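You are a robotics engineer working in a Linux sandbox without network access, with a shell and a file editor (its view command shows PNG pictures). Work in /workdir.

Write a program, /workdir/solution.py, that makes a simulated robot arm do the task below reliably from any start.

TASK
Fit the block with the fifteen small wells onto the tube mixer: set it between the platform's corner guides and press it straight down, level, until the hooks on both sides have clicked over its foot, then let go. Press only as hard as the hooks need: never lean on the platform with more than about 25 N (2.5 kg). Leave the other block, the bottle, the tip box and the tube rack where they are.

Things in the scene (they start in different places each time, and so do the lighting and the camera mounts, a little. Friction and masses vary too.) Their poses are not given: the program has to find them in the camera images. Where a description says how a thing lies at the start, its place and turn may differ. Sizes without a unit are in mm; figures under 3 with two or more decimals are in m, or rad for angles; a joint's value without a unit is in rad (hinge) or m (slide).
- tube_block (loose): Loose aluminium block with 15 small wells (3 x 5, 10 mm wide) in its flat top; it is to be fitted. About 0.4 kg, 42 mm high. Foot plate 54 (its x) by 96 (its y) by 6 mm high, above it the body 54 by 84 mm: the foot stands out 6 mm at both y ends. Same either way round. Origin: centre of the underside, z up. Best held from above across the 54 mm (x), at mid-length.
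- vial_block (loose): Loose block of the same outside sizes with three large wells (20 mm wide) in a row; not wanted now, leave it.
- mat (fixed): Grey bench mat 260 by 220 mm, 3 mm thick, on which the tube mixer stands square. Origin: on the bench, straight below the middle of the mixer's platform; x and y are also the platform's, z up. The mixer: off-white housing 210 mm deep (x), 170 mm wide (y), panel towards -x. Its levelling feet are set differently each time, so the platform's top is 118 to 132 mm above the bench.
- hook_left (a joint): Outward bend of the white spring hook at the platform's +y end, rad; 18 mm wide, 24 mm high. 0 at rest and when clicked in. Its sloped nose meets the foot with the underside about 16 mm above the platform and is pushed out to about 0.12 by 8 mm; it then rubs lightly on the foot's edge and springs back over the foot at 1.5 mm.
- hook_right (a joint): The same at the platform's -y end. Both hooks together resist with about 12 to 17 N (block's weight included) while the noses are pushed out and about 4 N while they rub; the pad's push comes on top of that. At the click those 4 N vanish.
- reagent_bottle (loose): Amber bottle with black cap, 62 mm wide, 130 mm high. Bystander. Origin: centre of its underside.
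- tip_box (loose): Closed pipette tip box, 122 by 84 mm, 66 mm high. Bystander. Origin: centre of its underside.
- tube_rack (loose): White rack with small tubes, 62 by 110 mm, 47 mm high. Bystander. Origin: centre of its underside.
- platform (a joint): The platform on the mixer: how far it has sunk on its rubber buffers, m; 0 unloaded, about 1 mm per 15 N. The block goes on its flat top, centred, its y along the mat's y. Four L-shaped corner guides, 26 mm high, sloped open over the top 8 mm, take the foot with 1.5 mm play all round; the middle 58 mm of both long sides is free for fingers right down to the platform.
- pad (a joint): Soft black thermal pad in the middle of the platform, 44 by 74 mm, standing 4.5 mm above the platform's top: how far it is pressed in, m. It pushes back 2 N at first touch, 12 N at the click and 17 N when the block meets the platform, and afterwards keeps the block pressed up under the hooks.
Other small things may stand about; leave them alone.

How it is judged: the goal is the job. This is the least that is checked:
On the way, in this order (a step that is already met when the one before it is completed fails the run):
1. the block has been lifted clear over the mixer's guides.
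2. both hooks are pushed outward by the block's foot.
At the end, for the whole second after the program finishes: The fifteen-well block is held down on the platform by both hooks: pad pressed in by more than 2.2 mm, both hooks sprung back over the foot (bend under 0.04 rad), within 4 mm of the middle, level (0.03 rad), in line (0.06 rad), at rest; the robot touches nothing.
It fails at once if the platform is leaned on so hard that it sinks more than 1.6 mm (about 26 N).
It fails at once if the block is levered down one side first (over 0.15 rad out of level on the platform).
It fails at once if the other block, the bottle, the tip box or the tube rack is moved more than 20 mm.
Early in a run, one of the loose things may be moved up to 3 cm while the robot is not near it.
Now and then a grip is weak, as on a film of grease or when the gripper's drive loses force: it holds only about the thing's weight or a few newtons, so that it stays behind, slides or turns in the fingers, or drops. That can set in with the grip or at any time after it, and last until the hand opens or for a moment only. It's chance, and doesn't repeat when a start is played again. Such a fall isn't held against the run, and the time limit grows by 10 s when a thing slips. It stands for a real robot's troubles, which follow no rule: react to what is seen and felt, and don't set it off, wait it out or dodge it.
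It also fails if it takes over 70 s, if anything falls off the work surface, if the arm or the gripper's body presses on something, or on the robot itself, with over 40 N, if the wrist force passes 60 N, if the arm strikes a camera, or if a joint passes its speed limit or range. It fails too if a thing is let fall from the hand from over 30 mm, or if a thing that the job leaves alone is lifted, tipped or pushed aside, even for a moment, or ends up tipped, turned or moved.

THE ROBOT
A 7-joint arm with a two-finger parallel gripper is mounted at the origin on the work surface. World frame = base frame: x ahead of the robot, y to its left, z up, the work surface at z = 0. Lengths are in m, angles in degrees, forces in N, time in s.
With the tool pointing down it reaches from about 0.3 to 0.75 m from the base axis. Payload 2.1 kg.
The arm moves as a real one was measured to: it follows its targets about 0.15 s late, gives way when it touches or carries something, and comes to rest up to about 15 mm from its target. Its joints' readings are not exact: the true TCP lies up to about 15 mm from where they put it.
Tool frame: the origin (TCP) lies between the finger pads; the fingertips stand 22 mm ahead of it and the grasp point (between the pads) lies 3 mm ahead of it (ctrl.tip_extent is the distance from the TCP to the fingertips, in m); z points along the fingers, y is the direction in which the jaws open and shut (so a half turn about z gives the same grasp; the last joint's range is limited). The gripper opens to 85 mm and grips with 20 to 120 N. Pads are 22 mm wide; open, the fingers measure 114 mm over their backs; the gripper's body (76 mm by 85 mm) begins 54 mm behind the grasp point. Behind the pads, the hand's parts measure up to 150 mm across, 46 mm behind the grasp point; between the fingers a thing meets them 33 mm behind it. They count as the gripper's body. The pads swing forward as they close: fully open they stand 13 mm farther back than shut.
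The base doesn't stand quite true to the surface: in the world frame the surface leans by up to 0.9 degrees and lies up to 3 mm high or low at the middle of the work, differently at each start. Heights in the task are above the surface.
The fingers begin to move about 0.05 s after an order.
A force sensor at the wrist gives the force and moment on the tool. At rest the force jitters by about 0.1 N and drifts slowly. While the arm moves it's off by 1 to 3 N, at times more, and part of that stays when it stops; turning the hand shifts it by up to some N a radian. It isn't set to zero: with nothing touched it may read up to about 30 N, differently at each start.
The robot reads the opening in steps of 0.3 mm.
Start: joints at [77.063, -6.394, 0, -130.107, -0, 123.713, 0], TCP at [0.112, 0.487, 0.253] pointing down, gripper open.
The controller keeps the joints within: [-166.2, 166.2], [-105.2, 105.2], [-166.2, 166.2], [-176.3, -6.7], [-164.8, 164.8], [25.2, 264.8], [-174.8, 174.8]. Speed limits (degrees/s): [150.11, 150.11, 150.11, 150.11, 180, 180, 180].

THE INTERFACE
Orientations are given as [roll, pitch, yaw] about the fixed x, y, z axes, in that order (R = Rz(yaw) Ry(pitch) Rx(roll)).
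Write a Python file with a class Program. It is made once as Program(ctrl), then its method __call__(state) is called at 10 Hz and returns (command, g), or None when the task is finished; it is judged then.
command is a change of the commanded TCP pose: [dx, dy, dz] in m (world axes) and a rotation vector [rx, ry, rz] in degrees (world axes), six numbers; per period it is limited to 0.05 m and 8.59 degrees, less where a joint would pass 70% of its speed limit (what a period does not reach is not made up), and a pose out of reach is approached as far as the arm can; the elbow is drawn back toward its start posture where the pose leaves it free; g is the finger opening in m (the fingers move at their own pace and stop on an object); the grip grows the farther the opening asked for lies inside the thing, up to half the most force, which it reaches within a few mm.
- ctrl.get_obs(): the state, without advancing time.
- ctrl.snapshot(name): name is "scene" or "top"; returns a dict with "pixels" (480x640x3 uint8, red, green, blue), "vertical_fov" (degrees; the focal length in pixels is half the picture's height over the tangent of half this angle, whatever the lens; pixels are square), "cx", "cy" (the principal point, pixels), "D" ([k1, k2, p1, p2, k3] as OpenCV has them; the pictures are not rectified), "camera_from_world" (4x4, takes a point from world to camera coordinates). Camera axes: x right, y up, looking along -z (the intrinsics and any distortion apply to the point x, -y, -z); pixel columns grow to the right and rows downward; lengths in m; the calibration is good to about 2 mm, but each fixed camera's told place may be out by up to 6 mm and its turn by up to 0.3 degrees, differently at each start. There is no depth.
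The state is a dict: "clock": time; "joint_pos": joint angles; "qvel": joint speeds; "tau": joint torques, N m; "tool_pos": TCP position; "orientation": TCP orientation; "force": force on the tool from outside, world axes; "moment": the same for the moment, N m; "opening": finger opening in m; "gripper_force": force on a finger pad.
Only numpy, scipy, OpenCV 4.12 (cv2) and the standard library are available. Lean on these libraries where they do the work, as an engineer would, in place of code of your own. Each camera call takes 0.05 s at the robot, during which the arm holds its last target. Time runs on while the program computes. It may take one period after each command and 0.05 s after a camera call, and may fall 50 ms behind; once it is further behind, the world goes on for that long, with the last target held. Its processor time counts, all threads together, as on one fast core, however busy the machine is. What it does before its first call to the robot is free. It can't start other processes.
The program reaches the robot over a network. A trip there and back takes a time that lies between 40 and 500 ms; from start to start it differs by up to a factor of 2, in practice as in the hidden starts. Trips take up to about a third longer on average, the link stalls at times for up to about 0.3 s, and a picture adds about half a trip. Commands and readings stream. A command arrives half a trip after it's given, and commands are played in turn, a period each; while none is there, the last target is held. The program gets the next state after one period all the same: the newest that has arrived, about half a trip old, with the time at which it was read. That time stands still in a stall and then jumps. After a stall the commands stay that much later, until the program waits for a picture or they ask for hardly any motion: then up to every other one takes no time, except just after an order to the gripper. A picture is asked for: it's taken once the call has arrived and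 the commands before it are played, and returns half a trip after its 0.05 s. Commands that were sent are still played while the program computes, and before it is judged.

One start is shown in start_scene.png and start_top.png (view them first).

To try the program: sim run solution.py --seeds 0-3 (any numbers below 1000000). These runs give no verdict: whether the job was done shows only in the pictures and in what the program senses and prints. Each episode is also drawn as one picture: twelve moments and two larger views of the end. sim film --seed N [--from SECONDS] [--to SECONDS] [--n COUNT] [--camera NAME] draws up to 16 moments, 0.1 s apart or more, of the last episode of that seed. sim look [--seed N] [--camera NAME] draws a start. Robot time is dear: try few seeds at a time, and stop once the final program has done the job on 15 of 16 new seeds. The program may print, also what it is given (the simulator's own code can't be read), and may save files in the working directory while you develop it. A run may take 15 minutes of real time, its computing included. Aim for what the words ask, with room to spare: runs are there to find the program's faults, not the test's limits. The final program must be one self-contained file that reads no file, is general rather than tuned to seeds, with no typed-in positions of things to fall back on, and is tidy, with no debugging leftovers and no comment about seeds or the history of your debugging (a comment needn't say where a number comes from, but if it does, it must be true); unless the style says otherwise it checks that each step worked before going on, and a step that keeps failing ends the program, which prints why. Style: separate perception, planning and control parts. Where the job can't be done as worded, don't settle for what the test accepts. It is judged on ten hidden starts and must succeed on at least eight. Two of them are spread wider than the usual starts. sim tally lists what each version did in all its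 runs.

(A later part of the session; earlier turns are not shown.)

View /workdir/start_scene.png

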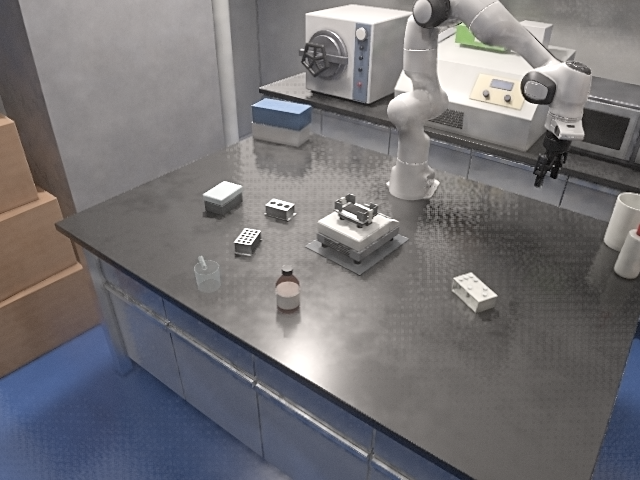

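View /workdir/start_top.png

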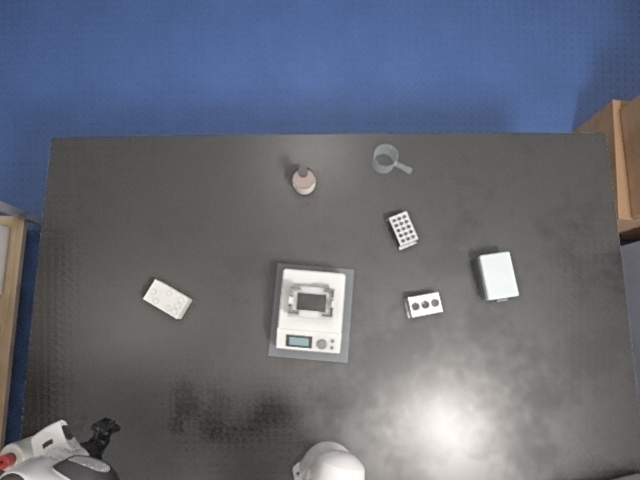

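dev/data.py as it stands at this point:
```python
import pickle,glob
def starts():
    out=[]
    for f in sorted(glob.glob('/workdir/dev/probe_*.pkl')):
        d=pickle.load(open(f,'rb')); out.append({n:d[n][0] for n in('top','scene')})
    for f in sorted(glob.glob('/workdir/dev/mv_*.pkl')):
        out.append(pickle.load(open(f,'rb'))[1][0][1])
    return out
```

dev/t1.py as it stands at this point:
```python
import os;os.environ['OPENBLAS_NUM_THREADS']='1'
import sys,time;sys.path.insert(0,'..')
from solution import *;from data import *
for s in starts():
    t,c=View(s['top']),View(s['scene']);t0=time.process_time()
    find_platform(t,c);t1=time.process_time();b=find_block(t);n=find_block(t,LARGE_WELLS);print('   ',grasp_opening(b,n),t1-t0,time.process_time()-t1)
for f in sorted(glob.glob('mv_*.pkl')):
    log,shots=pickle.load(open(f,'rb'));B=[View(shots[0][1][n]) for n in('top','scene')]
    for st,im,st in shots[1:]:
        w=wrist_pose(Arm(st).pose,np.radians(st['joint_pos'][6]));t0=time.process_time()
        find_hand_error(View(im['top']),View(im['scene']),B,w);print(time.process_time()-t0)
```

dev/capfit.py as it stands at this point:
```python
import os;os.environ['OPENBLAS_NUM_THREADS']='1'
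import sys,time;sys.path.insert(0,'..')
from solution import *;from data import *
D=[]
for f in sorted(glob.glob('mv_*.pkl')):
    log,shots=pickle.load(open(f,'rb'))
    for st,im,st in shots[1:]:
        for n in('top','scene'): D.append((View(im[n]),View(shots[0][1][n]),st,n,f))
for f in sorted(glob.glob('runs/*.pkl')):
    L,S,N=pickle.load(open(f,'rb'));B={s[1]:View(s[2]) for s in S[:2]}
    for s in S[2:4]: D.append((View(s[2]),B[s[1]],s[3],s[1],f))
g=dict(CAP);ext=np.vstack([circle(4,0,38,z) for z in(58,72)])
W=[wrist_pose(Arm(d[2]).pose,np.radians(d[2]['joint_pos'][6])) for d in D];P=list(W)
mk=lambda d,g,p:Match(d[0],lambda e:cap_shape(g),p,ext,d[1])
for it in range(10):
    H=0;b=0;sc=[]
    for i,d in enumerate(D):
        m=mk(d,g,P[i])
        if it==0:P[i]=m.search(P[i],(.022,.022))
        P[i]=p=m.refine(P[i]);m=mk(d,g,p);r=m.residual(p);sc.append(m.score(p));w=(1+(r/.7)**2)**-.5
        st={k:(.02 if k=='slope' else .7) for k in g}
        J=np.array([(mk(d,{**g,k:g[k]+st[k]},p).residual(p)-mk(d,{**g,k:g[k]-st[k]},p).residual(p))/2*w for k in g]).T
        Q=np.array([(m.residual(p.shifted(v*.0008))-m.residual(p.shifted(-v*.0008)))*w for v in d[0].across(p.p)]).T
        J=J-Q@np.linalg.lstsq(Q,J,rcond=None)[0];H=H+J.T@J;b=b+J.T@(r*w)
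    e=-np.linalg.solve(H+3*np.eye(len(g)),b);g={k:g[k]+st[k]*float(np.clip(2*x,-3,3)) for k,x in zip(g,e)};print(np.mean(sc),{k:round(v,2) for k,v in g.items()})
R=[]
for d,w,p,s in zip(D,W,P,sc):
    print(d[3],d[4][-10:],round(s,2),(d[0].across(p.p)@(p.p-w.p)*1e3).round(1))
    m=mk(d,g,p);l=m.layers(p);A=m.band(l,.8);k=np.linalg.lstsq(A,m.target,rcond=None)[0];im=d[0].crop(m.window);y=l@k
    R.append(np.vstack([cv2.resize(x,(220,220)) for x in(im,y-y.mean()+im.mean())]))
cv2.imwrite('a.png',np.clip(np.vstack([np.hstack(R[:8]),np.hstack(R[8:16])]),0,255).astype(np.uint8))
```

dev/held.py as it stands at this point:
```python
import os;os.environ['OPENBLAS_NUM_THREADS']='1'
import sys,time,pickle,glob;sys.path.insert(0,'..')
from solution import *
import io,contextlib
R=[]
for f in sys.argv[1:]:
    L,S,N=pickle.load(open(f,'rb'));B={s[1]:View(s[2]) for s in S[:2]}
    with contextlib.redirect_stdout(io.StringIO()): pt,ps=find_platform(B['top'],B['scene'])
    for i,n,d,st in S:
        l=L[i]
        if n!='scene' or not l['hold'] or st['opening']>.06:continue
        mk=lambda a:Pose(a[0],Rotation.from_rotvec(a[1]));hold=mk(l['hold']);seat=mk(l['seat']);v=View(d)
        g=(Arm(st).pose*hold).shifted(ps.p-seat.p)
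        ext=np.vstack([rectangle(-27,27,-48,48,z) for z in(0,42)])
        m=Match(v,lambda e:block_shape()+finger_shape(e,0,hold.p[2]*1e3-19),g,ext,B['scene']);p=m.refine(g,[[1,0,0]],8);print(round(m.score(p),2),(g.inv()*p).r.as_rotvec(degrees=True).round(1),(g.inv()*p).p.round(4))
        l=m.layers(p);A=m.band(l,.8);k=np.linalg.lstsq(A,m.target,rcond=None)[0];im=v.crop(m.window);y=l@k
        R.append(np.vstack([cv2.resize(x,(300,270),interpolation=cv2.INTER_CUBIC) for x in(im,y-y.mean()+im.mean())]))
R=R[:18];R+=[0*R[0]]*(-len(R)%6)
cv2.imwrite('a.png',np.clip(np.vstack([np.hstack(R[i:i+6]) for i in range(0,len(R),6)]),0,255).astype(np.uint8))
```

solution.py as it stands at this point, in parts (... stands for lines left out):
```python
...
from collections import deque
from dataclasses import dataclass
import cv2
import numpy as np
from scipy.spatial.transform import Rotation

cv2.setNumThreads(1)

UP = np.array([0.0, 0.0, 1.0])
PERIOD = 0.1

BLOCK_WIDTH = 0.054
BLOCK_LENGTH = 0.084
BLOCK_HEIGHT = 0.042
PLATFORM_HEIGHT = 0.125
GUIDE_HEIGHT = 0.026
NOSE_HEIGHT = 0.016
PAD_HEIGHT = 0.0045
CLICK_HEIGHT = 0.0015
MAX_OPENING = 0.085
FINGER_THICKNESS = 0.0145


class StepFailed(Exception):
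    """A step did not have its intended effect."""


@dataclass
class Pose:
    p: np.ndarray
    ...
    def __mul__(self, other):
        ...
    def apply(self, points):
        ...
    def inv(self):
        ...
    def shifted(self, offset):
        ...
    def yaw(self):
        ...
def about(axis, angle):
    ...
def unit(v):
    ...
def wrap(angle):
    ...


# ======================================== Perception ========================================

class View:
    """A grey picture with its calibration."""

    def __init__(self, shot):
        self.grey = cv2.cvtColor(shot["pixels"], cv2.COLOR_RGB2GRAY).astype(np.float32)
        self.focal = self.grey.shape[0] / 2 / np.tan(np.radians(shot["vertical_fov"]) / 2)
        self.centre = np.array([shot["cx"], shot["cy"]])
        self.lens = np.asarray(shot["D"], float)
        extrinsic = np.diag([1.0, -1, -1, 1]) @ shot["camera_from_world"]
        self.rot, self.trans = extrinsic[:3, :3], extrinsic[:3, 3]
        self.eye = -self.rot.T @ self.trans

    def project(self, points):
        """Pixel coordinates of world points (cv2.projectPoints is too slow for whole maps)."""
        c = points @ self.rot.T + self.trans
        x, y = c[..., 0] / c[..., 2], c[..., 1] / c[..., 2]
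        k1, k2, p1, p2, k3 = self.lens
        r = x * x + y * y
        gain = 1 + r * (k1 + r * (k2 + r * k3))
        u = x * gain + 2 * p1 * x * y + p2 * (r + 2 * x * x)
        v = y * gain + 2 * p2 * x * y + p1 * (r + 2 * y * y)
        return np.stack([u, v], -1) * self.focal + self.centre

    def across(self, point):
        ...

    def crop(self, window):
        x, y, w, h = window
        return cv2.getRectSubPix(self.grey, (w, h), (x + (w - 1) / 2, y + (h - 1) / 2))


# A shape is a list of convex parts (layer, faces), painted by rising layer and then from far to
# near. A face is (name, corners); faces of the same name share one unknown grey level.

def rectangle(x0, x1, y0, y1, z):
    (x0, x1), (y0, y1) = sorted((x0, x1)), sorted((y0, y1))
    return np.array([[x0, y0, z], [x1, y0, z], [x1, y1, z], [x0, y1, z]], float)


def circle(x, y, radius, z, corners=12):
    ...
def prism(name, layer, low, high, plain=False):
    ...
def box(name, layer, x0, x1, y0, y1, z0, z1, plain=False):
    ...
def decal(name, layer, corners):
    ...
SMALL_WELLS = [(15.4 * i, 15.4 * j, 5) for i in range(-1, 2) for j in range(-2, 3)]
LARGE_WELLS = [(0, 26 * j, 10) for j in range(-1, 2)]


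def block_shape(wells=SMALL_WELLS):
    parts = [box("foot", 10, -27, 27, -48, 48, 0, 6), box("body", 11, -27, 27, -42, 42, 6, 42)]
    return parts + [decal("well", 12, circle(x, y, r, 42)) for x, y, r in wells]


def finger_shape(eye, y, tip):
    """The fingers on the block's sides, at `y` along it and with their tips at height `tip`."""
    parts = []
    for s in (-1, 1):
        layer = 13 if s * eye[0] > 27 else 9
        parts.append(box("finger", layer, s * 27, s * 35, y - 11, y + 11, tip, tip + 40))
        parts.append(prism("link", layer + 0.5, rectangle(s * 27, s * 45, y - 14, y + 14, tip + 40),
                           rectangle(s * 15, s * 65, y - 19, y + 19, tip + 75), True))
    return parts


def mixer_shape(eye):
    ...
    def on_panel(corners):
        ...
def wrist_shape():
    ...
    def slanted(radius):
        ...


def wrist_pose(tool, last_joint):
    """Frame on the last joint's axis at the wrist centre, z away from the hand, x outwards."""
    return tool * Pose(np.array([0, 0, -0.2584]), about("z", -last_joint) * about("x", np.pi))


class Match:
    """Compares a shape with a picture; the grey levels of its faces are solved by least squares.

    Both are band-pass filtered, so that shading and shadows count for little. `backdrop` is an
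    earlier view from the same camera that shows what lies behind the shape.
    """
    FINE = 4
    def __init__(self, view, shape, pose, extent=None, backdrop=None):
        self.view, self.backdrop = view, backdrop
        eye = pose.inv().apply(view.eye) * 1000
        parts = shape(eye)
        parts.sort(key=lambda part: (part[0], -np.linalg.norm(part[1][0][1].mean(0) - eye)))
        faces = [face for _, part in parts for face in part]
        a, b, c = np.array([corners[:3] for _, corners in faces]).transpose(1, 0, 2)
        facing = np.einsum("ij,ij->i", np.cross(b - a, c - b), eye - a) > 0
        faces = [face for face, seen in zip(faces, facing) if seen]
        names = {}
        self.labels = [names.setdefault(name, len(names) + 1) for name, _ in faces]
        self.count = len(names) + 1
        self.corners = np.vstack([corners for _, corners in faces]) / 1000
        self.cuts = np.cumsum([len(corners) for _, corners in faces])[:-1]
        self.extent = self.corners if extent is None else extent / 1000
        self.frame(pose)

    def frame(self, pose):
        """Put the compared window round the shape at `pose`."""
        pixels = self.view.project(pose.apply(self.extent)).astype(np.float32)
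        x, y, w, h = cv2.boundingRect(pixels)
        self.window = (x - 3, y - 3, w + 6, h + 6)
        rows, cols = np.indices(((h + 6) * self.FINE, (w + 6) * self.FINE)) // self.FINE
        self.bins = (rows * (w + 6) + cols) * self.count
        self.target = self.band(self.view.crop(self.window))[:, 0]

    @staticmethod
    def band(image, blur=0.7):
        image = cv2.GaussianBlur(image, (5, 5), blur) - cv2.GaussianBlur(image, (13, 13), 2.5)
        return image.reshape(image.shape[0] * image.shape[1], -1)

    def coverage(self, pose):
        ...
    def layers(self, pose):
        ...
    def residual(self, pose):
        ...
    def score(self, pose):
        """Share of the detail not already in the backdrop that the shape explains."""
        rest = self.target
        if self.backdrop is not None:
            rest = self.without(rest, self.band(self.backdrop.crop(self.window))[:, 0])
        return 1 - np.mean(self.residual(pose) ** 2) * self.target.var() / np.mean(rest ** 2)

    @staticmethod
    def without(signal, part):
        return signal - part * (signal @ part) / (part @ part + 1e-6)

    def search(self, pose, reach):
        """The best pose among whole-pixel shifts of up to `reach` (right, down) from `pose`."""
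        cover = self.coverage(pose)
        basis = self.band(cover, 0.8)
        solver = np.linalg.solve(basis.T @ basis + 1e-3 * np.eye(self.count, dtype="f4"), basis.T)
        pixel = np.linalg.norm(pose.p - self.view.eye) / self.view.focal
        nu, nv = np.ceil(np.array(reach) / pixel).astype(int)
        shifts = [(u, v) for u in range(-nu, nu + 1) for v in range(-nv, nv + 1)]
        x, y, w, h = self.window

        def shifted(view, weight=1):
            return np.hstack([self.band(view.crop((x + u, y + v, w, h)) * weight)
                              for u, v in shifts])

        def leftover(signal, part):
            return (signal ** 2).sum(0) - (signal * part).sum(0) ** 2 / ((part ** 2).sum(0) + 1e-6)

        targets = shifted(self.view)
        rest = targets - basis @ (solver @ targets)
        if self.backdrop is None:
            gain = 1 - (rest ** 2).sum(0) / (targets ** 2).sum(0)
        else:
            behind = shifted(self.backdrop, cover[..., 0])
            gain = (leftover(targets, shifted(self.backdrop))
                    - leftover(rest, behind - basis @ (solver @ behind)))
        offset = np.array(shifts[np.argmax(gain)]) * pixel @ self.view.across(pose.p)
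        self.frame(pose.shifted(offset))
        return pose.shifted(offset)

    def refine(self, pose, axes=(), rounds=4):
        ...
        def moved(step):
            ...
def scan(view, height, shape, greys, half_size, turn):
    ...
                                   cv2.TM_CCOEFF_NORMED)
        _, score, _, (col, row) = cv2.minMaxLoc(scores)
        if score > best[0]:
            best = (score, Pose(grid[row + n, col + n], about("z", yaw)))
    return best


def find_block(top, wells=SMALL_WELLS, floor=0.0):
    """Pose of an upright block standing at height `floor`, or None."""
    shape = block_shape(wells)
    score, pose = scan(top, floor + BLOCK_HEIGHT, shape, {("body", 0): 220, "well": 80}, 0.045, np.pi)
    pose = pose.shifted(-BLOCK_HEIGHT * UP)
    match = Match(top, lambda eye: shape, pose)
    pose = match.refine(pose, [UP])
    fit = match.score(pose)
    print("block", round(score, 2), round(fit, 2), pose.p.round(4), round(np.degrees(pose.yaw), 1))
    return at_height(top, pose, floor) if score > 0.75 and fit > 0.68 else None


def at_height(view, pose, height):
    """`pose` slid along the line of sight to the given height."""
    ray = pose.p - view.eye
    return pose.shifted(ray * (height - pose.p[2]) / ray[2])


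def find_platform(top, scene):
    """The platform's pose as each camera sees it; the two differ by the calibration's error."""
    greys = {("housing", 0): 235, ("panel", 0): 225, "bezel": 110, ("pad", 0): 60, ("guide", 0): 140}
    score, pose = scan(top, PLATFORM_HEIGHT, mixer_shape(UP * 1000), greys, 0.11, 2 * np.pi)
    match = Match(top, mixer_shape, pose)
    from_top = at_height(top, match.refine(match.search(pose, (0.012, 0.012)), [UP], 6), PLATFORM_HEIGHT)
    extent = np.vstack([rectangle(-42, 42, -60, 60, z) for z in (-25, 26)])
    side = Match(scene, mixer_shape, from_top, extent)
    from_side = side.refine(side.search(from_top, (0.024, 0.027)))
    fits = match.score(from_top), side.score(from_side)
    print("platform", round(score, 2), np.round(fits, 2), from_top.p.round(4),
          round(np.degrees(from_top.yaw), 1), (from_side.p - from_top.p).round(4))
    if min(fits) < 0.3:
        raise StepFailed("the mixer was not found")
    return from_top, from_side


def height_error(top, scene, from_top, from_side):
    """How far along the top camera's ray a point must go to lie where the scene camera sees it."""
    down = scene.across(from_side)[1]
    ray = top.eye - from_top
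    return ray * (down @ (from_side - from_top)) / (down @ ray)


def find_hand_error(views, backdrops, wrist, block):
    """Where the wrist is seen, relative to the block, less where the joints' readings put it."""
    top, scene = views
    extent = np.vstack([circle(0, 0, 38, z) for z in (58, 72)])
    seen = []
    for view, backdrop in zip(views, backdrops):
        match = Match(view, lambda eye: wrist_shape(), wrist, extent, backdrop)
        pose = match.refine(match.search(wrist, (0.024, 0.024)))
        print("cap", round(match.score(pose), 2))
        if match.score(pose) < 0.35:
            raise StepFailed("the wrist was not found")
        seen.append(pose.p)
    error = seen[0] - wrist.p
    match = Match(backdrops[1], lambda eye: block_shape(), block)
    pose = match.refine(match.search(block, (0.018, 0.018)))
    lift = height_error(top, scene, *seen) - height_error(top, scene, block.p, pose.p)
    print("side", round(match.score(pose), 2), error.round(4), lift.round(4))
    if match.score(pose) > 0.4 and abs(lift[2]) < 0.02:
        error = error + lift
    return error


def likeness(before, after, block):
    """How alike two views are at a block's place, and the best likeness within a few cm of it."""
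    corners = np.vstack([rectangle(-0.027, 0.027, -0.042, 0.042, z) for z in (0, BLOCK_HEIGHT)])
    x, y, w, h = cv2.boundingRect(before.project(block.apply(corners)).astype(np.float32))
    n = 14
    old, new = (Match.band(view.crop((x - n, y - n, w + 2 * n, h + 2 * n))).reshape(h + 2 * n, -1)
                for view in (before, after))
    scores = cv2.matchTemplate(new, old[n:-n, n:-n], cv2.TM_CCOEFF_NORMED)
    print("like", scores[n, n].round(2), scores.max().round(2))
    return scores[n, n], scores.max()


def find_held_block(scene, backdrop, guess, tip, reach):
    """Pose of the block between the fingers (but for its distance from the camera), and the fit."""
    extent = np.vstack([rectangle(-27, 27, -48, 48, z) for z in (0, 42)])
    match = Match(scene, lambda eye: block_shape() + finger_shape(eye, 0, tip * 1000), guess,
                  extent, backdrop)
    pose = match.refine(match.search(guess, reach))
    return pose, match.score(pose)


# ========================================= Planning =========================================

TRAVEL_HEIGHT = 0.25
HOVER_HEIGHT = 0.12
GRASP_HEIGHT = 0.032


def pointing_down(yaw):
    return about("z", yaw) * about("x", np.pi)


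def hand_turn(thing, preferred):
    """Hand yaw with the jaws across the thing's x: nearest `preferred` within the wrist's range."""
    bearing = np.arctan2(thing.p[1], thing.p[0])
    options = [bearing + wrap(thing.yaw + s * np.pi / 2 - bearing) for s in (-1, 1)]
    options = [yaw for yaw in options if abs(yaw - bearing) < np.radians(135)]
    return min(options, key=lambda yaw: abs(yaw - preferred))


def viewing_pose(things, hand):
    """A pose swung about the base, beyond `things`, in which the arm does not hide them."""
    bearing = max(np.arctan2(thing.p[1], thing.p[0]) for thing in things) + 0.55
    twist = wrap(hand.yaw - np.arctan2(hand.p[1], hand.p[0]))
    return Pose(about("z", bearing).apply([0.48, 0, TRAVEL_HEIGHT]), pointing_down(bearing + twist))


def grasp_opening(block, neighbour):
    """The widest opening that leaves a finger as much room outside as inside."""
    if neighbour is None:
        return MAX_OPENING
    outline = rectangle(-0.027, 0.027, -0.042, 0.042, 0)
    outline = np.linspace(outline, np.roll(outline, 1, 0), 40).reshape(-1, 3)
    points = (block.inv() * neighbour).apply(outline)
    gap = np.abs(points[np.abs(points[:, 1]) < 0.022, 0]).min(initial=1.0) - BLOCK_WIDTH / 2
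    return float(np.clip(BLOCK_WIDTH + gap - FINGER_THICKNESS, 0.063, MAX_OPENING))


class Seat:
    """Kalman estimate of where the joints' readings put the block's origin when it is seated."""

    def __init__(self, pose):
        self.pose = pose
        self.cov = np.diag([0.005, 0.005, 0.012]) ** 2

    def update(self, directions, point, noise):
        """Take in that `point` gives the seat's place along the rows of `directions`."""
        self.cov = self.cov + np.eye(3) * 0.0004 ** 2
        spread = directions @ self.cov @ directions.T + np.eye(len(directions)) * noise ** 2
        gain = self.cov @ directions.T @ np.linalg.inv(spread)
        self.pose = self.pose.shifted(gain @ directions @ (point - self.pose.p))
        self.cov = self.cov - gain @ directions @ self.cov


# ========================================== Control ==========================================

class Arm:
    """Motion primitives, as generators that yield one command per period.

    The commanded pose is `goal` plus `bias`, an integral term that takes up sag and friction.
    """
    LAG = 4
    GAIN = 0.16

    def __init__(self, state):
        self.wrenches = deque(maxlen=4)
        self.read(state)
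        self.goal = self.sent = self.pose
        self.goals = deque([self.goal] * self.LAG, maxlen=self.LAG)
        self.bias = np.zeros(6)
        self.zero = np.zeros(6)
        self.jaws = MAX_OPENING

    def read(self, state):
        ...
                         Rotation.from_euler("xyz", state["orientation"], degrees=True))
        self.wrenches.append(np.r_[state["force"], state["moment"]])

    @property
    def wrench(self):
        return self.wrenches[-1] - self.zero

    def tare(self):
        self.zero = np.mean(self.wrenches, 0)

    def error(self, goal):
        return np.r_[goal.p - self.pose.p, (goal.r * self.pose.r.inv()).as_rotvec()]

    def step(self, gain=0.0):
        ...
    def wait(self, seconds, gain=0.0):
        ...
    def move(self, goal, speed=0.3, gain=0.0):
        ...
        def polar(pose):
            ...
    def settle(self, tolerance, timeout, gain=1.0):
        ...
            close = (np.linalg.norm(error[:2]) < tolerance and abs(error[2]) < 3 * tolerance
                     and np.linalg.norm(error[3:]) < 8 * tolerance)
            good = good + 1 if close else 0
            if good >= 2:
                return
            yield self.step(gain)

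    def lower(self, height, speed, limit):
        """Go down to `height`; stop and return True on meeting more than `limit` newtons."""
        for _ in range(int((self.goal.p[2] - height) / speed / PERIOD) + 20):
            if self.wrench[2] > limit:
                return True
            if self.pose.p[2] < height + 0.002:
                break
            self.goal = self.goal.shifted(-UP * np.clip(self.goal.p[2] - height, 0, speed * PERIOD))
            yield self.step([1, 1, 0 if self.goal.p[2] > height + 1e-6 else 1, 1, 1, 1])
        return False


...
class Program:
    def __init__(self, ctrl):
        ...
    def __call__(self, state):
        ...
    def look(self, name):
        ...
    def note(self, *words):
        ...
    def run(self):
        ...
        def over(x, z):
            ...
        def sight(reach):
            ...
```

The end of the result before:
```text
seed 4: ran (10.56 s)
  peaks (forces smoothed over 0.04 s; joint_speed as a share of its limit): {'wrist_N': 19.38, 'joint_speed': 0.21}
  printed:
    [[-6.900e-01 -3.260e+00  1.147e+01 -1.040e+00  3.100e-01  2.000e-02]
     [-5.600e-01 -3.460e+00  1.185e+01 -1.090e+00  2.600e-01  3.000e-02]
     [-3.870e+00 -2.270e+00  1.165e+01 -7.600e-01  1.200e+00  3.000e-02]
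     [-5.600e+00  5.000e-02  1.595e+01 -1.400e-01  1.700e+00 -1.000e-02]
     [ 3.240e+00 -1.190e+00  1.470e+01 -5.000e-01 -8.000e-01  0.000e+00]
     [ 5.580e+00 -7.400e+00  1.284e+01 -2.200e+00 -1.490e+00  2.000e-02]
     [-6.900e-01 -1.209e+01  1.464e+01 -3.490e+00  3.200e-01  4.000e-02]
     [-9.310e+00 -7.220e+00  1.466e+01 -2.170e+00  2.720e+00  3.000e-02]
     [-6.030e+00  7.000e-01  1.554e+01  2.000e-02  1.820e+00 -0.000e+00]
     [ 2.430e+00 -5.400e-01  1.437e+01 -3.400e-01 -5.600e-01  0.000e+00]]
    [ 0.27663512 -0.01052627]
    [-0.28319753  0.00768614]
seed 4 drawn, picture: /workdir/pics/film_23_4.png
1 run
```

```bash
cd /workdir; python3 - <<'E'
s=open('solution.py').read()
def rep(a,b,new):
    global s
    i=s.index(a);j=s.index(b,i) if b else len(s);s=s[:i]+new+s[j:]
def sub(a,b):
    global s
    assert a in s,a
    s=s.replace(a,b)
rep('BLOCK_WIDTH =','class StepFailed','''BLOCK_WIDTH = 0.054
BLOCK_HEIGHT = 0.042
PLATFORM_HEIGHT = 0.125
GUIDE_HEIGHT = 0.026
CLICK_HEIGHT = 0.0015
FINGER_THICKNESS = 0.0145
FINGERTIP_REACH = 0.019     # ahead of the TCP, with the block between the pads
WRIST_TO_TCP = 0.2584       # the force sensor's moments are about the wrist centre


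''')
sub('''    def __init__(self, shot):
        self.grey''','''    def __init__(self, shot):
        self.grey''')
sub('''    def project(self, points):''','''    def shift(self, offset):
        """Correct the camera's told place by `offset`."""
        self.eye = self.eye + offset
        self.trans = -self.rot @ self.eye

    def project(self, points):''')
sub("# near. A face is (name, corners); faces of the same name share one unknown grey level.\n","""# near. A face is (name, corners); faces of the same name share one unknown grey level, and those
# named IGNORED mark what is left out of the comparison.
IGNORED = ("ignored", 0)

""")
sub('prism("link", layer + 0.5, rectangle(s * 27, s * 45, y - 14, y + 14, tip + 40),\n                           rectangle(s * 15, s * 65, y - 19, y + 19, tip + 75), True))',
    'prism("ignored", layer + 0.5, rectangle(s * 27, s * 45, -13, 13, tip + 38),\n                           rectangle(s * 10, s * 68, -20, 20, tip + 80), True))')
sub('''def finger_shape(eye, y, tip):
    """The fingers on the block's sides, at `y` along it and with their tips at height `tip`."""''','''def sunken_block_shape():
    """A block whose lower half may be hidden by the guides."""
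    return block_shape()[1:] + [box("ignored", 13, -27, 27, -42, 42, 0, 20, True)[:1]
                                + (box("ignored", 13, -27, 27, -42, 42, 0, 20, True)[1][1:],)]


def finger_shape(eye, tip):
    """The fingers on the block's sides, with their tips at height `tip`."""''')
rep('def sunken_block_shape','def finger_shape','''def sunken_block_shape():
    """A block whose lower half may be hidden by the guides."""
    layer, faces = box("ignored", 13, -27, 27, -42, 42, 0, 20, True)
    return block_shape()[1:] + [(layer, faces[1:])]


''')
sub("y - 11, y + 11, tip, tip + 40","-11, 11, tip, tip + 38")
sub("        self.count = len(names) + 1\n","        self.count = len(names) + 1\n        self.ignored = names.get(IGNORED)\n")
sub('''        self.target = self.band(self.view.crop(self.window))[:, 0]

    @staticmethod
    def band(image, blur=0.7):
        image = cv2.GaussianBlur(image, (5, 5), blur) - cv2.GaussianBlur(image, (13, 13), 2.5)
        return image.reshape(image.shape[0] * image.shape[1], -1)
''','''        self.mask = np.float32(1)
        if self.ignored:
            hidden = cv2.erode(self.coverage(pose)[..., self.ignored], np.ones((3, 3)))
            self.mask = 1 - cv2.GaussianBlur(hidden, (3, 3), 0).reshape(-1, 1)
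        self.target = self.band(self.view.crop(self.window))[:, 0]

    def band(self, image, blur=0.7):
        """One column of filtered and masked pixels for each channel of `image`."""
        return band_pass(image, blur).reshape(image.shape[0] * image.shape[1], -1) * self.mask
''')
sub("class Match:",'''def band_pass(image, blur=0.7):
    return cv2.GaussianBlur(image, (5, 5), blur) - cv2.GaussianBlur(image, (13, 13), 2.5)


def leftover(signal, part):
    """Energy of each column of `signal` that the same column of `part` cannot account for."""
    return (signal ** 2).sum(0) - (signal * part).sum(0) ** 2 / ((part ** 2).sum(0) + 1e-6)


class Match:''')
rep("        rest = self.target\n","    def search",'''        detail = self.target @ self.target
        if self.backdrop is not None:
            detail = leftover(self.target, self.band(self.backdrop.crop(self.window))[:, 0])
        return 1 - np.sum(self.residual(pose) ** 2) * self.target.var() / detail

''')
rep("        def leftover(signal, part):","        targets = shifted","")
rep("def find_block(","# ========================================= Planning",'''def at_height(view, pose, height):
    """`pose` slid along the line of sight to the given height."""
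    ray = pose.p - view.eye
    return pose.shifted(ray * (height - pose.p[2]) / ray[2])


def triangulate(top, scene, from_top, from_side):
    """`from_top` slid along the top camera's ray to the height at which the scene camera sees it."""
    down = scene.across(from_side.p)[1]
    ray = top.eye - from_top.p
    return from_top.shifted(ray * (down @ (from_side.p - from_top.p)) / (down @ ray))


def find_block(top, wells=SMALL_WELLS, floors=(0.0,)):
    """Pose of an upright block, taken to stand at the best fitting of `floors`; or None."""
    shape = block_shape(wells)
    greys = {("body", 0): 220, "well": 80}
    score, pose = max((scan(top, floor + BLOCK_HEIGHT, shape, greys, 0.045, np.pi)
                       for floor in floors), key=lambda found: found[0])
    pose = pose.shifted(-BLOCK_HEIGHT * UP)
    floor = pose.p[2]
    match = Match(top, lambda eye: shape, pose)
    pose = match.refine(pose, [UP])
    print("block", round(score, 2), round(match.score(pose), 2), pose.p.round(4), round(np.degrees(pose.yaw), 1))
    return at_height(top, pose, floor) if score > 0.75 and match.score(pose) > 0.68 else None


def find_platform(top):
    """Pose of the platform's top, taken to lie at its usual height."""
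    greys = {("housing", 0): 235, ("panel", 0): 225, "bezel": 110, ("pad", 0): 60, ("guide", 0): 140}
    _, pose = scan(top, PLATFORM_HEIGHT, mixer_shape(UP * 1000), greys, 0.11, 2 * np.pi)
    match = Match(top, mixer_shape, pose)
    pose = match.refine(match.search(pose, (0.015, 0.015)), [UP], 6)
    if match.score(pose) < 0.3:
        raise StepFailed("the mixer is not to be seen from above")
    return at_height(top, pose, PLATFORM_HEIGHT)


def find_platform_from_side(scene, guess):
    extent = np.vstack([rectangle(-42, 42, -60, 60, z) for z in (-25, 26)])
    match = Match(scene, mixer_shape, guess, extent)
    pose = match.refine(match.search(guess, (0.024, 0.03)))
    if match.score(pose) < 0.3:
        raise StepFailed("the mixer is not to be seen from the side")
    return pose


def camera_offset(scene, blocks, platform_offset):
    """Shift of the scene camera that makes it agree with the top camera on the standing blocks."""
    offsets = []
    for block, wells in blocks:
        guess = block.shifted(-platform_offset)
        match = Match(scene, lambda eye: block_shape(wells), guess)
        pose = match.refine(match.search(guess, (0.006, 0.012)))
        print("side", round(match.score(pose), 2), (scene.across(pose.p) @ (block.p - pose.p)).round(4))
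        if match.score(pose) > 0.45:
            across = scene.across(pose.p)
            offsets.append(across.T @ across @ (block.p - pose.p))
    return np.mean(offsets, 0) if offsets else platform_offset


def find_block_on_mixer(top, scene, backdrop, block):
    """Height and tilt of a block that the top camera has found above the bench."""
    match = Match(scene, lambda eye: sunken_block_shape(), block, backdrop=backdrop)
    tried = []
    for height in (0.095, 0.135):
        guess = at_height(top, block, height)
        match.frame(guess)
        pose = match.refine(match.search(guess, (0.009, 0.024)))
        tried.append((match.score(pose), pose))
    pose = max(tried, key=lambda found: found[0])[1]
    match.frame(pose)
    tilted = match.refine(pose, np.eye(3)[:2], 8)
    print("on mixer", [round(t[0], 2) for t in tried], (pose.r.inv() * tilted.r).as_rotvec(degrees=True).round(1))
    if (pose.r.inv() * tilted.r).magnitude() > np.radians(7):
        face = Pose(UP * BLOCK_HEIGHT, Rotation.identity())
        block = Pose((block * face).p, tilted.r) * face.inv()
        pose = tilted
    return triangulate(top, scene, block, pose)


def find_wrist(view, backdrop, wrist):
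    """Pose of the wrist, but for its distance from the camera; None if it is not seen."""
    extent = np.vstack([circle(0, 0, 38, z) for z in (58, 72)])
    match = Match(view, lambda eye: wrist_shape(), wrist, extent, backdrop)
    pose = match.refine(match.search(wrist, (0.024, 0.024)))
    print("cap", round(match.score(pose), 2), (view.across(pose.p) @ (pose.p - wrist.p)).round(4))
    return pose if match.score(pose) > 0.35 else None


def has_moved(before, after, block):
    """Whether the block's image fits better at another place within a few cm."""
    corners = np.vstack([rectangle(-0.027, 0.027, -0.042, 0.042, z) for z in (0, BLOCK_HEIGHT)])
    x, y, w, h = cv2.boundingRect(before.project(block.apply(corners)).astype(np.float32))
    n = 14
    old, new = (band_pass(view.crop((x - n, y - n, w + 2 * n, h + 2 * n))) for view in (before, after))
    scores = cv2.matchTemplate(new, old[n:-n, n:-n], cv2.TM_CCOEFF_NORMED)
    print("like", scores[n, n].round(2), scores.max().round(2))
    return scores.max() > scores[n, n] + 0.1


def find_held_block(scene, backdrop, guess, tip, reach):
    """Pose of the block between the fingers, but for its distance from the camera.

    A turn between the pads is reported only if it stands out from the fit's noise.
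    """
    extent = np.vstack([rectangle(-27, 27, -48, 48, z) for z in (0, 42)])
    match = Match(scene, lambda eye: block_shape() + finger_shape(eye, tip * 1000), guess,
                  extent, backdrop)

    def fit(turn):
        start = Pose(guess.p, guess.r * about("x", turn))
        match.frame(start)
        start = match.search(start, reach)
        pose = match.refine(start, [(1, 0, 0)], 6)
        if (guess.r.inv() * pose.r).magnitude() < np.radians(5):
            print("turn", (guess.r.inv() * pose.r).as_rotvec(degrees=True)[0].round(1))
            pose = match.refine(Pose(pose.p, guess.r))
        return match.score(pose), pose

    fits = [fit(0.0)]
    if fits[0][0] < 0.4:
        fits += [fit(turn) for turn in (-0.3, 0.3)]
    score, pose = max(fits, key=lambda found: found[0])
    print("held", [round(f[0], 2) for f in fits])
    if score < 0.2:
        raise StepFailed("the block is not to be seen in the hand")
    return pose


''')
rep("TRAVEL_HEIGHT =","def pointing_down",'''TRAVEL_HEIGHT = 0.25    # of the TCP above the bench
HOVER_HEIGHT = 0.12     # of the TCP above the block's underside, clear of the scene camera's view
GRASP_HEIGHT = 0.032    # of the TCP above the block's underside
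SIGHT_HEIGHT = 0.058    # of the block's underside above the platform
WIDE_OPENING = 0.08
GRIP_OPENING = 0.04


''')
rep("def viewing_pose","class Seat",'''def hand_on(block, yaw, height):
    """The hand at about `yaw`, square to the block and `height` above its underside."""
    return block * Pose(UP * height, pointing_down(np.sign(wrap(yaw - block.yaw)) * np.pi / 2))


def viewing_pose(things, hand):
    """`hand` swung about the base, beyond `things`, so that the arm does not hide them."""
    bearing = max(np.arctan2(thing.p[1], thing.p[0]) for thing in things if thing) + 0.55
    twist = wrap(hand.yaw - np.arctan2(hand.p[1], hand.p[0]))
    return Pose(about("z", bearing).apply([0.48, 0, TRAVEL_HEIGHT]), pointing_down(bearing + twist))


def finger_gaps(block, neighbour):
    """Free room beside the block where the fingers go, on its -x and its +x side."""
    if neighbour is None:
        return np.ones(2)
    outline = rectangle(-0.027, 0.027, -0.042, 0.042, 0)
    outline = np.linspace(outline, np.roll(outline, 1, 0), 40).reshape(-1, 3)
    points = (block.inv() * neighbour).apply(outline)
    xs = points[np.abs(points[:, 1]) < 0.022, 0]
    return np.array([np.abs(xs[xs * s > 0]).min(initial=1.0) for s in (-1, 1)]) - BLOCK_WIDTH / 2


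def grasp_opening(gaps):
    """The widest opening that leaves a finger as much room outside as inside."""
    return float(np.clip(BLOCK_WIDTH + gaps.min() - FINGER_THICKNESS, 0.063, WIDE_OPENING))


''')
rep("class Seat:","# ========================================== Control",'''class Seat:
    """Kalman estimate of where the joints' readings will put the block when it is on the platform.

    It takes up the errors of the cameras, of the joints and of the block's place in the hand.
    """

    def __init__(self, pose):
        self.pose = pose
        axes = pose.r.as_matrix()
        self.cov = axes @ np.diag([0.003, 0.004, 0.0025]) ** 2 @ axes.T

    def doubt(self, sideways, height):
        self.cov = self.cov + np.diag([sideways, sideways, height]) ** 2

    def update(self, directions, point, noise):
        """Take in that `point` gives the seat's place along the rows of `directions`."""
        surprise = directions @ (point - self.pose.p)
        noise = np.eye(len(directions)) * noise ** 2
        if surprise @ np.linalg.solve(directions @ self.cov @ directions.T + noise, surprise) > 12:
            self.doubt(0.002, 0.012)    # most likely the block has slid between the pads
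        gain = self.cov @ directions.T @ np.linalg.inv(directions @ self.cov @ directions.T + noise)
        self.pose = self.pose.shifted(gain @ surprise)
        self.cov = self.cov - gain @ directions @ self.cov


''')
sub("        self.jaws = MAX_OPENING\n",'        self.jaws = state["opening"]\n')
sub('''    def tare(self):''','''    @property
    def holding(self):
        return abs(self.state["opening"] - BLOCK_WIDTH) < 0.005 and self.jaws == GRIP_OPENING

    def moment_about(self, point):
        wrist = self.pose.apply([0, 0, -WRIST_TO_TCP])
        return self.wrench[3:] + np.cross(wrist - point, self.wrench[:3])

    def tare(self):''')
sub("    GAIN = 0.16\n","    GAIN = 0.16\n    LEVEL = np.array([1, 1, 0, 1, 1, 1])    # integral action on all but the height\n")
rep("    def lower(self",None,'''    def lower(self, goal, speed, limit):
        """Go down to `goal`; on meeting more than `limit` newtons, return where they act instead."""
        start = self.goal.p
        count = max(int(np.ceil(np.linalg.norm(goal.p - start) / speed / PERIOD)), 1)
        for i in range(1, count + 12):
            if self.wrench[2] > limit:
                arm = np.cross(UP, self.moment_about(self.pose.apply([0, 0, FINGERTIP_REACH])))
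                contact = self.pose.p + arm / self.wrench[2]
                self.goal = Pose(np.r_[self.goal.p[:2], self.pose.p[2] + 0.004], self.goal.r)
                return contact
            if i > count and self.pose.p[2] < goal.p[2] + 0.002:
                break
            self.goal = Pose(start + (goal.p - start) * min(i / count, 1), goal.r)
            yield self.step(self.LEVEL if i < count + self.LAG else 1)
        return None

    def rise(self, height, speed=0.16):
        yield from self.move(self.goal.shifted(UP * max(height - self.goal.p[2], 0)), speed)

    def press(self, seat, hold):
        """Feed the held block down into `seat`, giving way sideways, until the force tells an end.

        Returns "home", "rim" (stopped on the guides), "slid" (the hand went on without the block)
        or "stuck".
        """
        firm = 0
        for _ in range(130):
            block = self.pose * hold
            height = block.p[2] - seat.p[2]
            force = self.wrench[:3]
            along = seat.r.apply([1, 0, 0])
            rocking = self.moment_about(block.p) @ along
            firm = firm + 1 if force[2] > HOME_FORCE and height < 0.004 else 0
            if height < -0.009:
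                return "slid"
            if height > 0.018 and force[2] > RIM_FORCE:
                return "rim"
            if firm >= 2 and abs(rocking) < 0.024 * force[2]:
                return "home"

            wanted = PRESS_FORCE + (2 if height > 0.004 else 0)
            speed = np.clip(0.001 * (wanted - force[2]), -0.02, 0.011)
            if height > GUIDE_HEIGHT + 0.016:
                speed = 0.02
            elif height > GUIDE_HEIGHT + 0.002 and np.linalg.norm(self.error(self.goal)[:2]) > 0.002:
                speed = 0.005
            sideways = np.r_[dead_band(force[:2], 0.7), 0]
            self.bias[:3] += 0.0012 * sideways * PERIOD
            self.goal = self.goal.shifted((0.0005 * sideways - speed * UP) * PERIOD)
            if height < 0.012:
                turn = Rotation.from_rotvec(along * 0.05 * dead_band(rocking, 0.12) * PERIOD)
                self.goal = Pose(block.p + turn.apply(self.goal.p - block.p), turn * self.goal.r)
            yield self.step(self.LEVEL)
        return "stuck"

    def ease_off(self):
        """Wind the push back until little more than the block's weight is left."""
        self.goal = self.goal.shifted(UP * np.clip(0.5 * (self.pose.p[2] - self.goal.p[2]), 0, 0.012))
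        yield self.step()
        for _ in range(15):
            if self.wrench[2] < 8:
                return
            self.goal = self.goal.shifted(UP * 0.001 * (self.wrench[2] - 4) * PERIOD)
            yield self.step()

    def set_jaws(self, opening):
        """Move the fingers and wait until they have stopped."""
        self.jaws = opening
        yield from self.wait(0.5)
        for _ in range(10):
            before = self.state["opening"], self.state["clock"]
            yield self.step()
            if abs(self.state["opening"] - before[0]) < 0.0005 and self.state["clock"] > before[1]:
                return

    def carrying(self, motion):
        """Run `motion`, breaking it off if the block leaves the fingers."""
        try:
            while self.holding:
                yield next(motion)
        except StopIteration as end:
            return end.value
        raise StepFailed("the block has slipped out of the hand")


# ========================================== Program ==========================================

class Program:
    TRIES = 4

    def __init__(self, ctrl):
        self.ctrl = ctrl
        self.arm = None
        self.steps = self.run()
        self.scene_offset = np.zeros(3)     # correction to the scene camera's place
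        self.nudge = np.zeros(3)            # correction to the grasp, learnt from bumps
        self.top = self.scene = None        # the first pictures, kept as backdrops
        self.platform = None                # triangulated
        self.platform_from_side = None      # as the scene camera sees it
        self.neighbour = None               # the other block
        self.hand_error = np.zeros(3)       # seen place of the hand less its reading
        self.hold = None                    # the block in the tool's frame
        self.seat = None
        self.pick_place = None              # the hand's pose when it took the block from the bench

    def __call__(self, state):
        if self.arm is None:
            self.arm = Arm(state)
        self.arm.read(state)
        return next(self.steps, None)

    def note(self, text):
        print(f"{self.arm.state['clock']:5.1f} s: {text}")

    def look(self, name):
        view = View(self.ctrl.snapshot(name))
        if name == "scene":
            view.shift(self.scene_offset)
        self.arm.read(self.ctrl.get_obs())
        return view

    def run(self):
        try:
            block = self.survey()
        except StepFailed as failure:
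            self.note(f"giving up: {failure}")
            return
        yaw = hand_turn(block, self.platform.yaw + np.pi / 2)
        yield from self.arm.move(viewing_pose([block, self.neighbour], hand_on(block, yaw, 0)), 0.4)
        for attempt in range(self.TRIES):
            try:
                block, scene = self.locate(attempt > 0)
                yield from self.pick(block, scene if attempt == 0 else None)
                yield from self.fit()
                yield from self.stand_back()
                self.check()
                self.note("the block is fitted")
                return
            except StepFailed as failure:
                self.note(failure)
                yield from self.stand_back()
        self.note(f"giving up after {self.TRIES} tries")

    def survey(self):
        """Find the mixer and the blocks, and bring the two cameras into agreement."""
        self.scene, self.top = self.look("scene"), self.look("top")
        block, self.neighbour = find_block(self.top), find_block(self.top, LARGE_WELLS)
        if block is None:
            raise StepFailed("the fifteen-well block is not to be seen")
        from_top = find_platform(self.top)
        from_side = find_platform_from_side(self.scene, from_top)
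        blocks = [pair for pair in ((block, SMALL_WELLS), (self.neighbour, LARGE_WELLS)) if pair[0]]
        self.scene_offset = camera_offset(self.scene, blocks, from_top.p - from_side.p)
        self.scene.shift(self.scene_offset)
        from_side = from_side.shifted(self.scene_offset)
        self.platform = triangulate(self.top, self.scene, from_top, from_side)
        across = self.scene.across(from_side.p)
        self.platform_from_side = self.platform.shifted(
            across.T @ across @ (from_side.p - self.platform.p))
        print("platform", self.platform.p.round(4), (self.platform_from_side.p - self.platform.p).round(4))
        return block

    def locate(self, anywhere):
        """The block's pose, on the bench or (if `anywhere`) on the mixer, and the scene picture."""
        scene, top = self.look("scene"), self.look("top")
        block = find_block(top, floors=(0.0, PLATFORM_HEIGHT) if anywhere else (0.0,))
        if block is None:
            raise StepFailed("no upright fifteen-well block is to be seen")
        if block.p[2] > BLOCK_HEIGHT:
            return find_block_on_mixer(top, scene, self.scene, block), scene
        self.neighbour = find_block(top, LARGE_WELLS) or self.neighbour
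        return block, scene

    def measure_hand(self, scene=None):
        """Update the hand's error from the wrist cap; its height too if `scene` is given."""
        top = self.look("top")
        wrist = wrist_pose(self.arm.pose, np.radians(self.arm.state["joint_pos"][6]))
        guess = wrist.shifted(self.hand_error)
        seen = find_wrist(top, self.top, guess)
        if seen is None:
            return
        from_side = scene and find_wrist(scene, self.scene, seen)
        if from_side:
            seen = triangulate(top, scene, seen, from_side)
        self.hand_error = seen.p - wrist.p

    def pick(self, block, earlier):
        """Grip the block; `earlier` is a scene picture against which to check that nothing moved."""
        arm = self.arm
        yaw = hand_turn(block, self.platform.yaw + np.pi / 2)
        on_bench = block.p[2] < BLOCK_HEIGHT
        gaps = finger_gaps(block, self.neighbour if on_bench else None)
        arm.jaws = grasp_opening(gaps)
        hover = hand_on(block, yaw, HOVER_HEIGHT)
        yield from arm.move(Pose(np.r_[hover.p[:2], max(TRAVEL_HEIGHT, hover.p[2])], hover.r), 0.35)
        yield from arm.move(hover, 0.15)
        yield from arm.settle(0.003, 0.5)
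        scene = self.look("scene")
        near = [block] + [b for b in [self.neighbour] if b and np.linalg.norm(b.p - block.p) < 0.16]
        if earlier and any(has_moved(earlier, scene, thing) for thing in near):
            raise StepFailed("a block has been moved")
        self.measure_hand(scene)
        self.note(f"hand {self.hand_error.round(4)} {arm.jaws}")

        target = block.shifted(self.nudge - self.hand_error)
        grasp = hand_on(target, yaw, GRASP_HEIGHT)
        yield from arm.move(hand_on(target, yaw, GRASP_HEIGHT + 0.048), 0.06)
        yield from arm.settle(0.002, 2.0)
        arm.tare()
        contact = yield from arm.lower(grasp, 0.03 if on_bench else 0.02, 4.0)
        if contact is not None:
            side = int(target.inv().apply(contact)[0] > 0)
            outwards = block.r.apply([2 * side - 1, 0, 0])
            if arm.pose.p[2] < grasp.p[2] + 0.012:
                self.nudge += UP * 0.012
            else:
                self.nudge += outwards * (-0.004 if gaps[side] < 0.045 else 0.006)
            raise StepFailed("a finger met something on the way down")
        yield from arm.set_jaws(GRIP_OPENING)
        if not arm.holding:
            raise StepFailed("the fingers did not close on the block")
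        depth = target.inv().apply(arm.pose.p)[2] + self.nudge[2]
        self.hold = hand_on(Pose(np.zeros(3), Rotation.identity()), np.pi / 2, depth).inv()
        if on_bench:
            self.pick_place = arm.goal
        self.note("gripped")

    def over_seat(self, height):
        return self.seat.pose.shifted(UP * height) * self.hold.inv()

    def sight(self, reach):
        """Compare the held block with the platform in one scene picture, and correct the seat."""
        scene = self.look("scene")
        guess = (self.arm.pose * self.hold).shifted(self.platform_from_side.p - self.seat.pose.p)
        tip = self.hold.inv().p[2] - FINGERTIP_REACH
        found = find_held_block(scene, self.scene, guess, tip, reach)
        turn = guess.r.inv() * found.r
        if turn.magnitude() > np.radians(25):
            raise StepFailed("the block has turned too far in the hand")
        turned = self.hold.r * turn * self.hold.r.inv()
        self.hold = Pose(np.zeros(3), turned) * self.hold
        held = self.arm.pose * self.hold
        self.seat.update(scene.across(found.p), held.p - (found.p - self.platform_from_side.p), 0.0008)
        self.note(f"sight {(scene.across(found.p) @ (found.p - guess.p)).round(4)} {self.seat.pose.p.round(4)}")
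        return turn.magnitude() > 1e-6

    def line_up(self):
        """Bring the block over the platform, level, and measure where the seat is from there."""
        arm = self.arm
        yield from arm.rise(max(TRAVEL_HEIGHT, arm.pose.p[2] + 0.06))
        heading = about("z", hand_turn(self.platform, arm.goal.yaw) - np.pi / 2)
        self.seat = Seat(Pose(self.platform.p - self.hand_error, heading))
        yield from arm.move(self.over_seat(SIGHT_HEIGHT + 0.03), 0.25)
        yield from arm.move(self.over_seat(SIGHT_HEIGHT), 0.05)
        yield from arm.settle(0.003, 0.8)
        self.measure_hand()
        self.seat = Seat(Pose(self.platform.p - self.hand_error, heading))
        self.note(f"prior {self.seat.pose.p.round(4)}")
        if self.sight((0.021, 0.033)):
            self.note("the block has turned in the hand; levelling it")
            yield from arm.move(self.over_seat(SIGHT_HEIGHT), 0.05)
            yield from arm.settle(0.003, 1.0)
            self.seat.doubt(0.003, 0.003)
            self.sight((0.012, 0.012))

    def fit(self):
        """Carry the block over and press it home."""
        arm = self.arm
        yield from arm.carrying(self.line_up())
        yield from arm.carrying(arm.move(self.over_seat(SIGHT_HEIGHT - 0.004), 0.03, arm.LEVEL))
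        arm.tare()
        for _ in range(self.TRIES):
            outcome = yield from arm.carrying(arm.press(self.seat.pose, self.hold))
            self.note(f"{outcome} {((arm.pose * self.hold).p - self.seat.pose.p).round(4)} {arm.wrench[2]:.1f}")
            if outcome == "rim":
                self.note("the block stopped on the guides; lining it up again")
                yield from arm.carrying(self.line_up_from_rim())
                continue
            yield from arm.ease_off()
            yield from arm.set_jaws(0.072)
            if outcome == "home":
                return
            self.note(f"the press ended with '{outcome}'; taking a fresh grip")
            yield from self.regrip()
        raise StepFailed("the block would not go home")

    def line_up_from_rim(self):
        """Standing on the guides gives the block's height, and with it the picture gives its place."""
        arm = self.arm
        self.seat.doubt(0.01, 0.01)
        self.seat.update(UP[None], (arm.pose * self.hold).p - UP * (GUIDE_HEIGHT - 0.001), 0.001)
        yield from arm.ease_off()
        self.sight((0.018, 0.018))
        yield from arm.rise(self.over_seat(GUIDE_HEIGHT + 0.02).p[2], 0.04)
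        yield from arm.move(self.over_seat(GUIDE_HEIGHT + 0.02), 0.03)
        yield from arm.wait(0.4)
        arm.tare()

    def regrip(self):
        """Take hold again of the block, which stands between the guides."""
        arm = self.arm
        arm.goal = Pose(np.r_[arm.goal.p[:2], arm.pose.p[2]], arm.goal.r)
        raise StepFailed("regrip")

    def stand_back(self):
        """Put down what is held, and clear the cameras' view of the blocks and the mixer."""
        arm = self.arm
        if arm.holding:
            yield from arm.rise(TRAVEL_HEIGHT)
            yield from arm.move(Pose(np.r_[self.pick_place.p[:2], TRAVEL_HEIGHT], self.pick_place.r), 0.25)
            yield from arm.move(self.pick_place.shifted(UP * 0.05), 0.15)
            yield from arm.settle(0.003, 0.8)
            arm.tare()
            yield from arm.lower(self.pick_place.shifted(-UP * 0.01), 0.03, 3.0)
        if arm.jaws == GRIP_OPENING:
            yield from arm.set_jaws(0.068)
        yield from arm.rise(TRAVEL_HEIGHT, 0.12)
        yield from arm.move(viewing_pose([self.platform], arm.goal), 0.35)
        yield from arm.wait(0.3)

    def check(self):
        block, _ = self.locate(True)
        offset = self.platform.inv().apply(block.p)
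        print("check", offset.round(4))
        if np.hypot(*offset[:2]) > 0.004 or offset[2] > CLICK_HEIGHT + 0.003:
            raise StepFailed("the block is not down on the platform")
''')
sub("class Arm:",'''RIM_FORCE = 8.0         # N on the platform, the block's weight included
HOME_FORCE = 17.5
PRESS_FORCE = 20.0


def dead_band(value, width):
    return value - np.clip(value, -width, width)


class Arm:''')
rep("    def regrip(self)","    def stand_back",'''    def regrip(self):
        """Take hold again of the block, which was left standing between the guides."""
        arm = self.arm
        height = self.platform.r.apply(UP * 0.014)
        self.hold = hand_on(Pose(np.zeros(3), Rotation.identity()), np.pi / 2, GRASP_HEIGHT).inv()
        yield from arm.move(self.over_seat(height[2]), 0.04)
        yield from arm.settle(0.003, 0.8)
''')
rep("    def regrip(self)","    def stand_back","")
sub('''            yield from arm.set_jaws(0.072)
            if outcome == "home":
                return
            self.note(f"the press ended with '{outcome}'; taking a fresh grip")
            yield from self.regrip()
''','''            yield from arm.set_jaws(0.072)
            if outcome == "home":
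                return
            break
''')
open('solution.py','w').write(s)
E
cat > dev/t1.py <<'E'
import os;os.environ['OPENBLAS_NUM_THREADS']='1'
import sys,time;sys.path.insert(0,'..')
from solution import *;from data import *
np.set_printoptions(suppress=True)
st=pickle.load(open(sorted(glob.glob('probe_*'))[0],'rb'))['st']
class C:
    def snapshot(s,n):return s.d[n]
    def get_obs(s):return st
for s in starts():
    c=C();c.d=s;p=Program(c);p.arm=Arm(st);t=time.process_time();p.survey();print(round(time.process_time()-t,2))
for f in sorted(glob.glob('runs/*.pkl')):
    L,S,N=pickle.load(open(f,'rb'));c=C();c.d={s[1]:s[2] for s in S[:2]};p=Program(c);p.arm=Arm(st);p.survey();c.d={s[1]:s[2] for s in S[-2:]};t=time.process_time();p.check();print(time.process_time()-t)
E
cd dev; python3 t1.py | grep -v ^block; sed -i 's/finger_shape(e,0,/finger_shape(e,/; s/    with contextlib.*/    pt=find_platform(B["top"]);ps=find_platform_from_side(B["scene"],pt)/' held.py; python3 held.py runs/*.pkl
```

```text
side 0.46 [ 0.0111 -0.0057]
side 0.81 [ 0.0111 -0.007 ]
platform [0.4373 0.2089 0.1316] [-0.      0.0001  0.    ]
0.45
side 0.87 [-0.0071  0.0067]
side 0.77 [-0.0076  0.0079]
platform [0.5853 0.0626 0.1294] [ 0.0007 -0.001  -0.    ]
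0.52
side 0.74 [ 0.0078 -0.0015]
side 0.71 [ 0.0076 -0.0006]
platform [0.5346 0.0892 0.126 ] [-0.0015  0.0022  0.0002]
0.43
side 0.83 [ 0.0038 -0.0027]
side 0.8 [ 0.003  -0.0016]
platform [0.4984 0.2067 0.1283] [-0.0003  0.0005  0.    ]
0.5
side 0.73 [-0.0064 -0.0006]
side 0.86 [-0.006  -0.0005]
platform [0.5595 0.1825 0.1219] [ 0.0001 -0.0002 -0.    ]
0.52
side 0.68 [0.0023 0.0039]
side 0.49 [0.0038 0.0042]
platform [0.5848 0.0675 0.128 ] [-0.001   0.0014  0.    ]
0.51
side 0.89 [-0.007  -0.0021]
side 0.81 [-0.0066 -0.0013]
platform [0.5053 0.2204 0.1312] [ 0.0003 -0.0005 -0.0001]
0.5
side 0.79 [ 0.0012 -0.0038]
side 0.81 [ 0.0006 -0.0034]
platform [0.427  0.3047 0.1223] [-0.0011  0.0023  0.0003]
0.46
side 0.79 [-0.0031 -0.0044]
side 0.86 [-0.0021 -0.0064]
platform [0.5961 0.0953 0.1289] [-0.0007  0.001   0.    ]
0.53
side 0.64 [ 0.0073 -0.0024]
side 0.88 [ 0.0068 -0.0017]
platform [0.4333 0.2291 0.1147] [-0.001   0.0017  0.0002]
0.49
side 0.81 [ 0.003  -0.0031]
side 0.88 [ 0.0028 -0.0017]
platform [0.4106 0.3027 0.1215] [-0.001   0.002   0.0003]
0.53
side 0.64 [-0.0039  0.0013]
side 0.85 [-0.0042  0.001 ]
platform [0.5484 0.0812 0.1277] [ 0.0007 -0.001  -0.    ]
0.44
side 0.77 [-0.0017 -0.0103]
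side 0.81 [-0.0008 -0.0096]
platform [0.5097 0.105  0.1325] [ 0.0005 -0.0008 -0.0001]
0.47
side 0.55 [ 0.0014 -0.0051]
side 0.74 [ 0.0023 -0.0049]
platform [0.4991 0.1991 0.1278] [ 0.0001 -0.0002 -0.    ]
0.51
side 0.71 [-0.0074 -0.0097]
side 0.92 [-0.0074 -0.0096]
platform [0.5855 0.1565 0.1292] [-0.0003  0.0005  0.    ]
0.5
side 0.44 [ 0.0155 -0.0065]
side 0.92 [ 0.0149 -0.0062]
platform [0.5803 0.0429 0.1258] [-0.001   0.0014  0.    ]
0.47
side 0.84 [-0.01   -0.0065]
side 0.83 [-0.0088 -0.0086]
platform [0.5171 0.2021 0.1268] [ 0.0013 -0.0023 -0.0002]
0.48
side 0.83 [-0.0006 -0.0061]
side 0.76 [-0.0002 -0.0095]
platform [0.5075 0.096  0.1267] [-0.001   0.0015  0.0001]
0.45
side 0.84 [-0.0099 -0.0066]
side 0.83 [-0.0089 -0.0086]
platform [0.5171 0.2021 0.1268] [ 0.0013 -0.0023 -0.0002]
0.46 [1.4 0.  0. ] [-0.0004  0.0011 -0.0006]
0.54 [ 1.1 -0.  -0. ] [-0.0005  0.0009 -0.0004]
0.4 [1.6 0.  0. ] [-0.0003  0.0007 -0.0004]
0.52 [-0.4 -0.   0. ] [ 0.0001 -0.0003  0.0001]
0.58 [-2.  0. -0.] [ 0.0003 -0.0013  0.0006]
0.44 [0.1 0.  0. ] [ 0.     -0.0001  0.    ]
Traceback (most recent call last):
  File "/workdir/dev/t1.py", line 12, in <module>
    L,S,N=pickle.load(open(f,'rb'));c=C();c.d={s[1]:s[2] for s in S[:2]};p=Program(c);p.arm=Arm(st);p.survey();c.d={s[1]:s[2] for s in S[-2:]};t=time.process_time();p.check();print(time.process_time()-t)
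                                                                                                                                                                     ~~~~~~~^^
  File "/workdir/dev/../solution.py", line 998, in check
    block, _ = self.locate(True)
               ~~~~~~~~~~~^^^^^^
  File "/workdir/dev/../solution.py", line 851, in locate
    raise StepFailed("no upright fifteen-well block is to be seen")
solution.StepFailed: no upright fifteen-well block is to be seen
```

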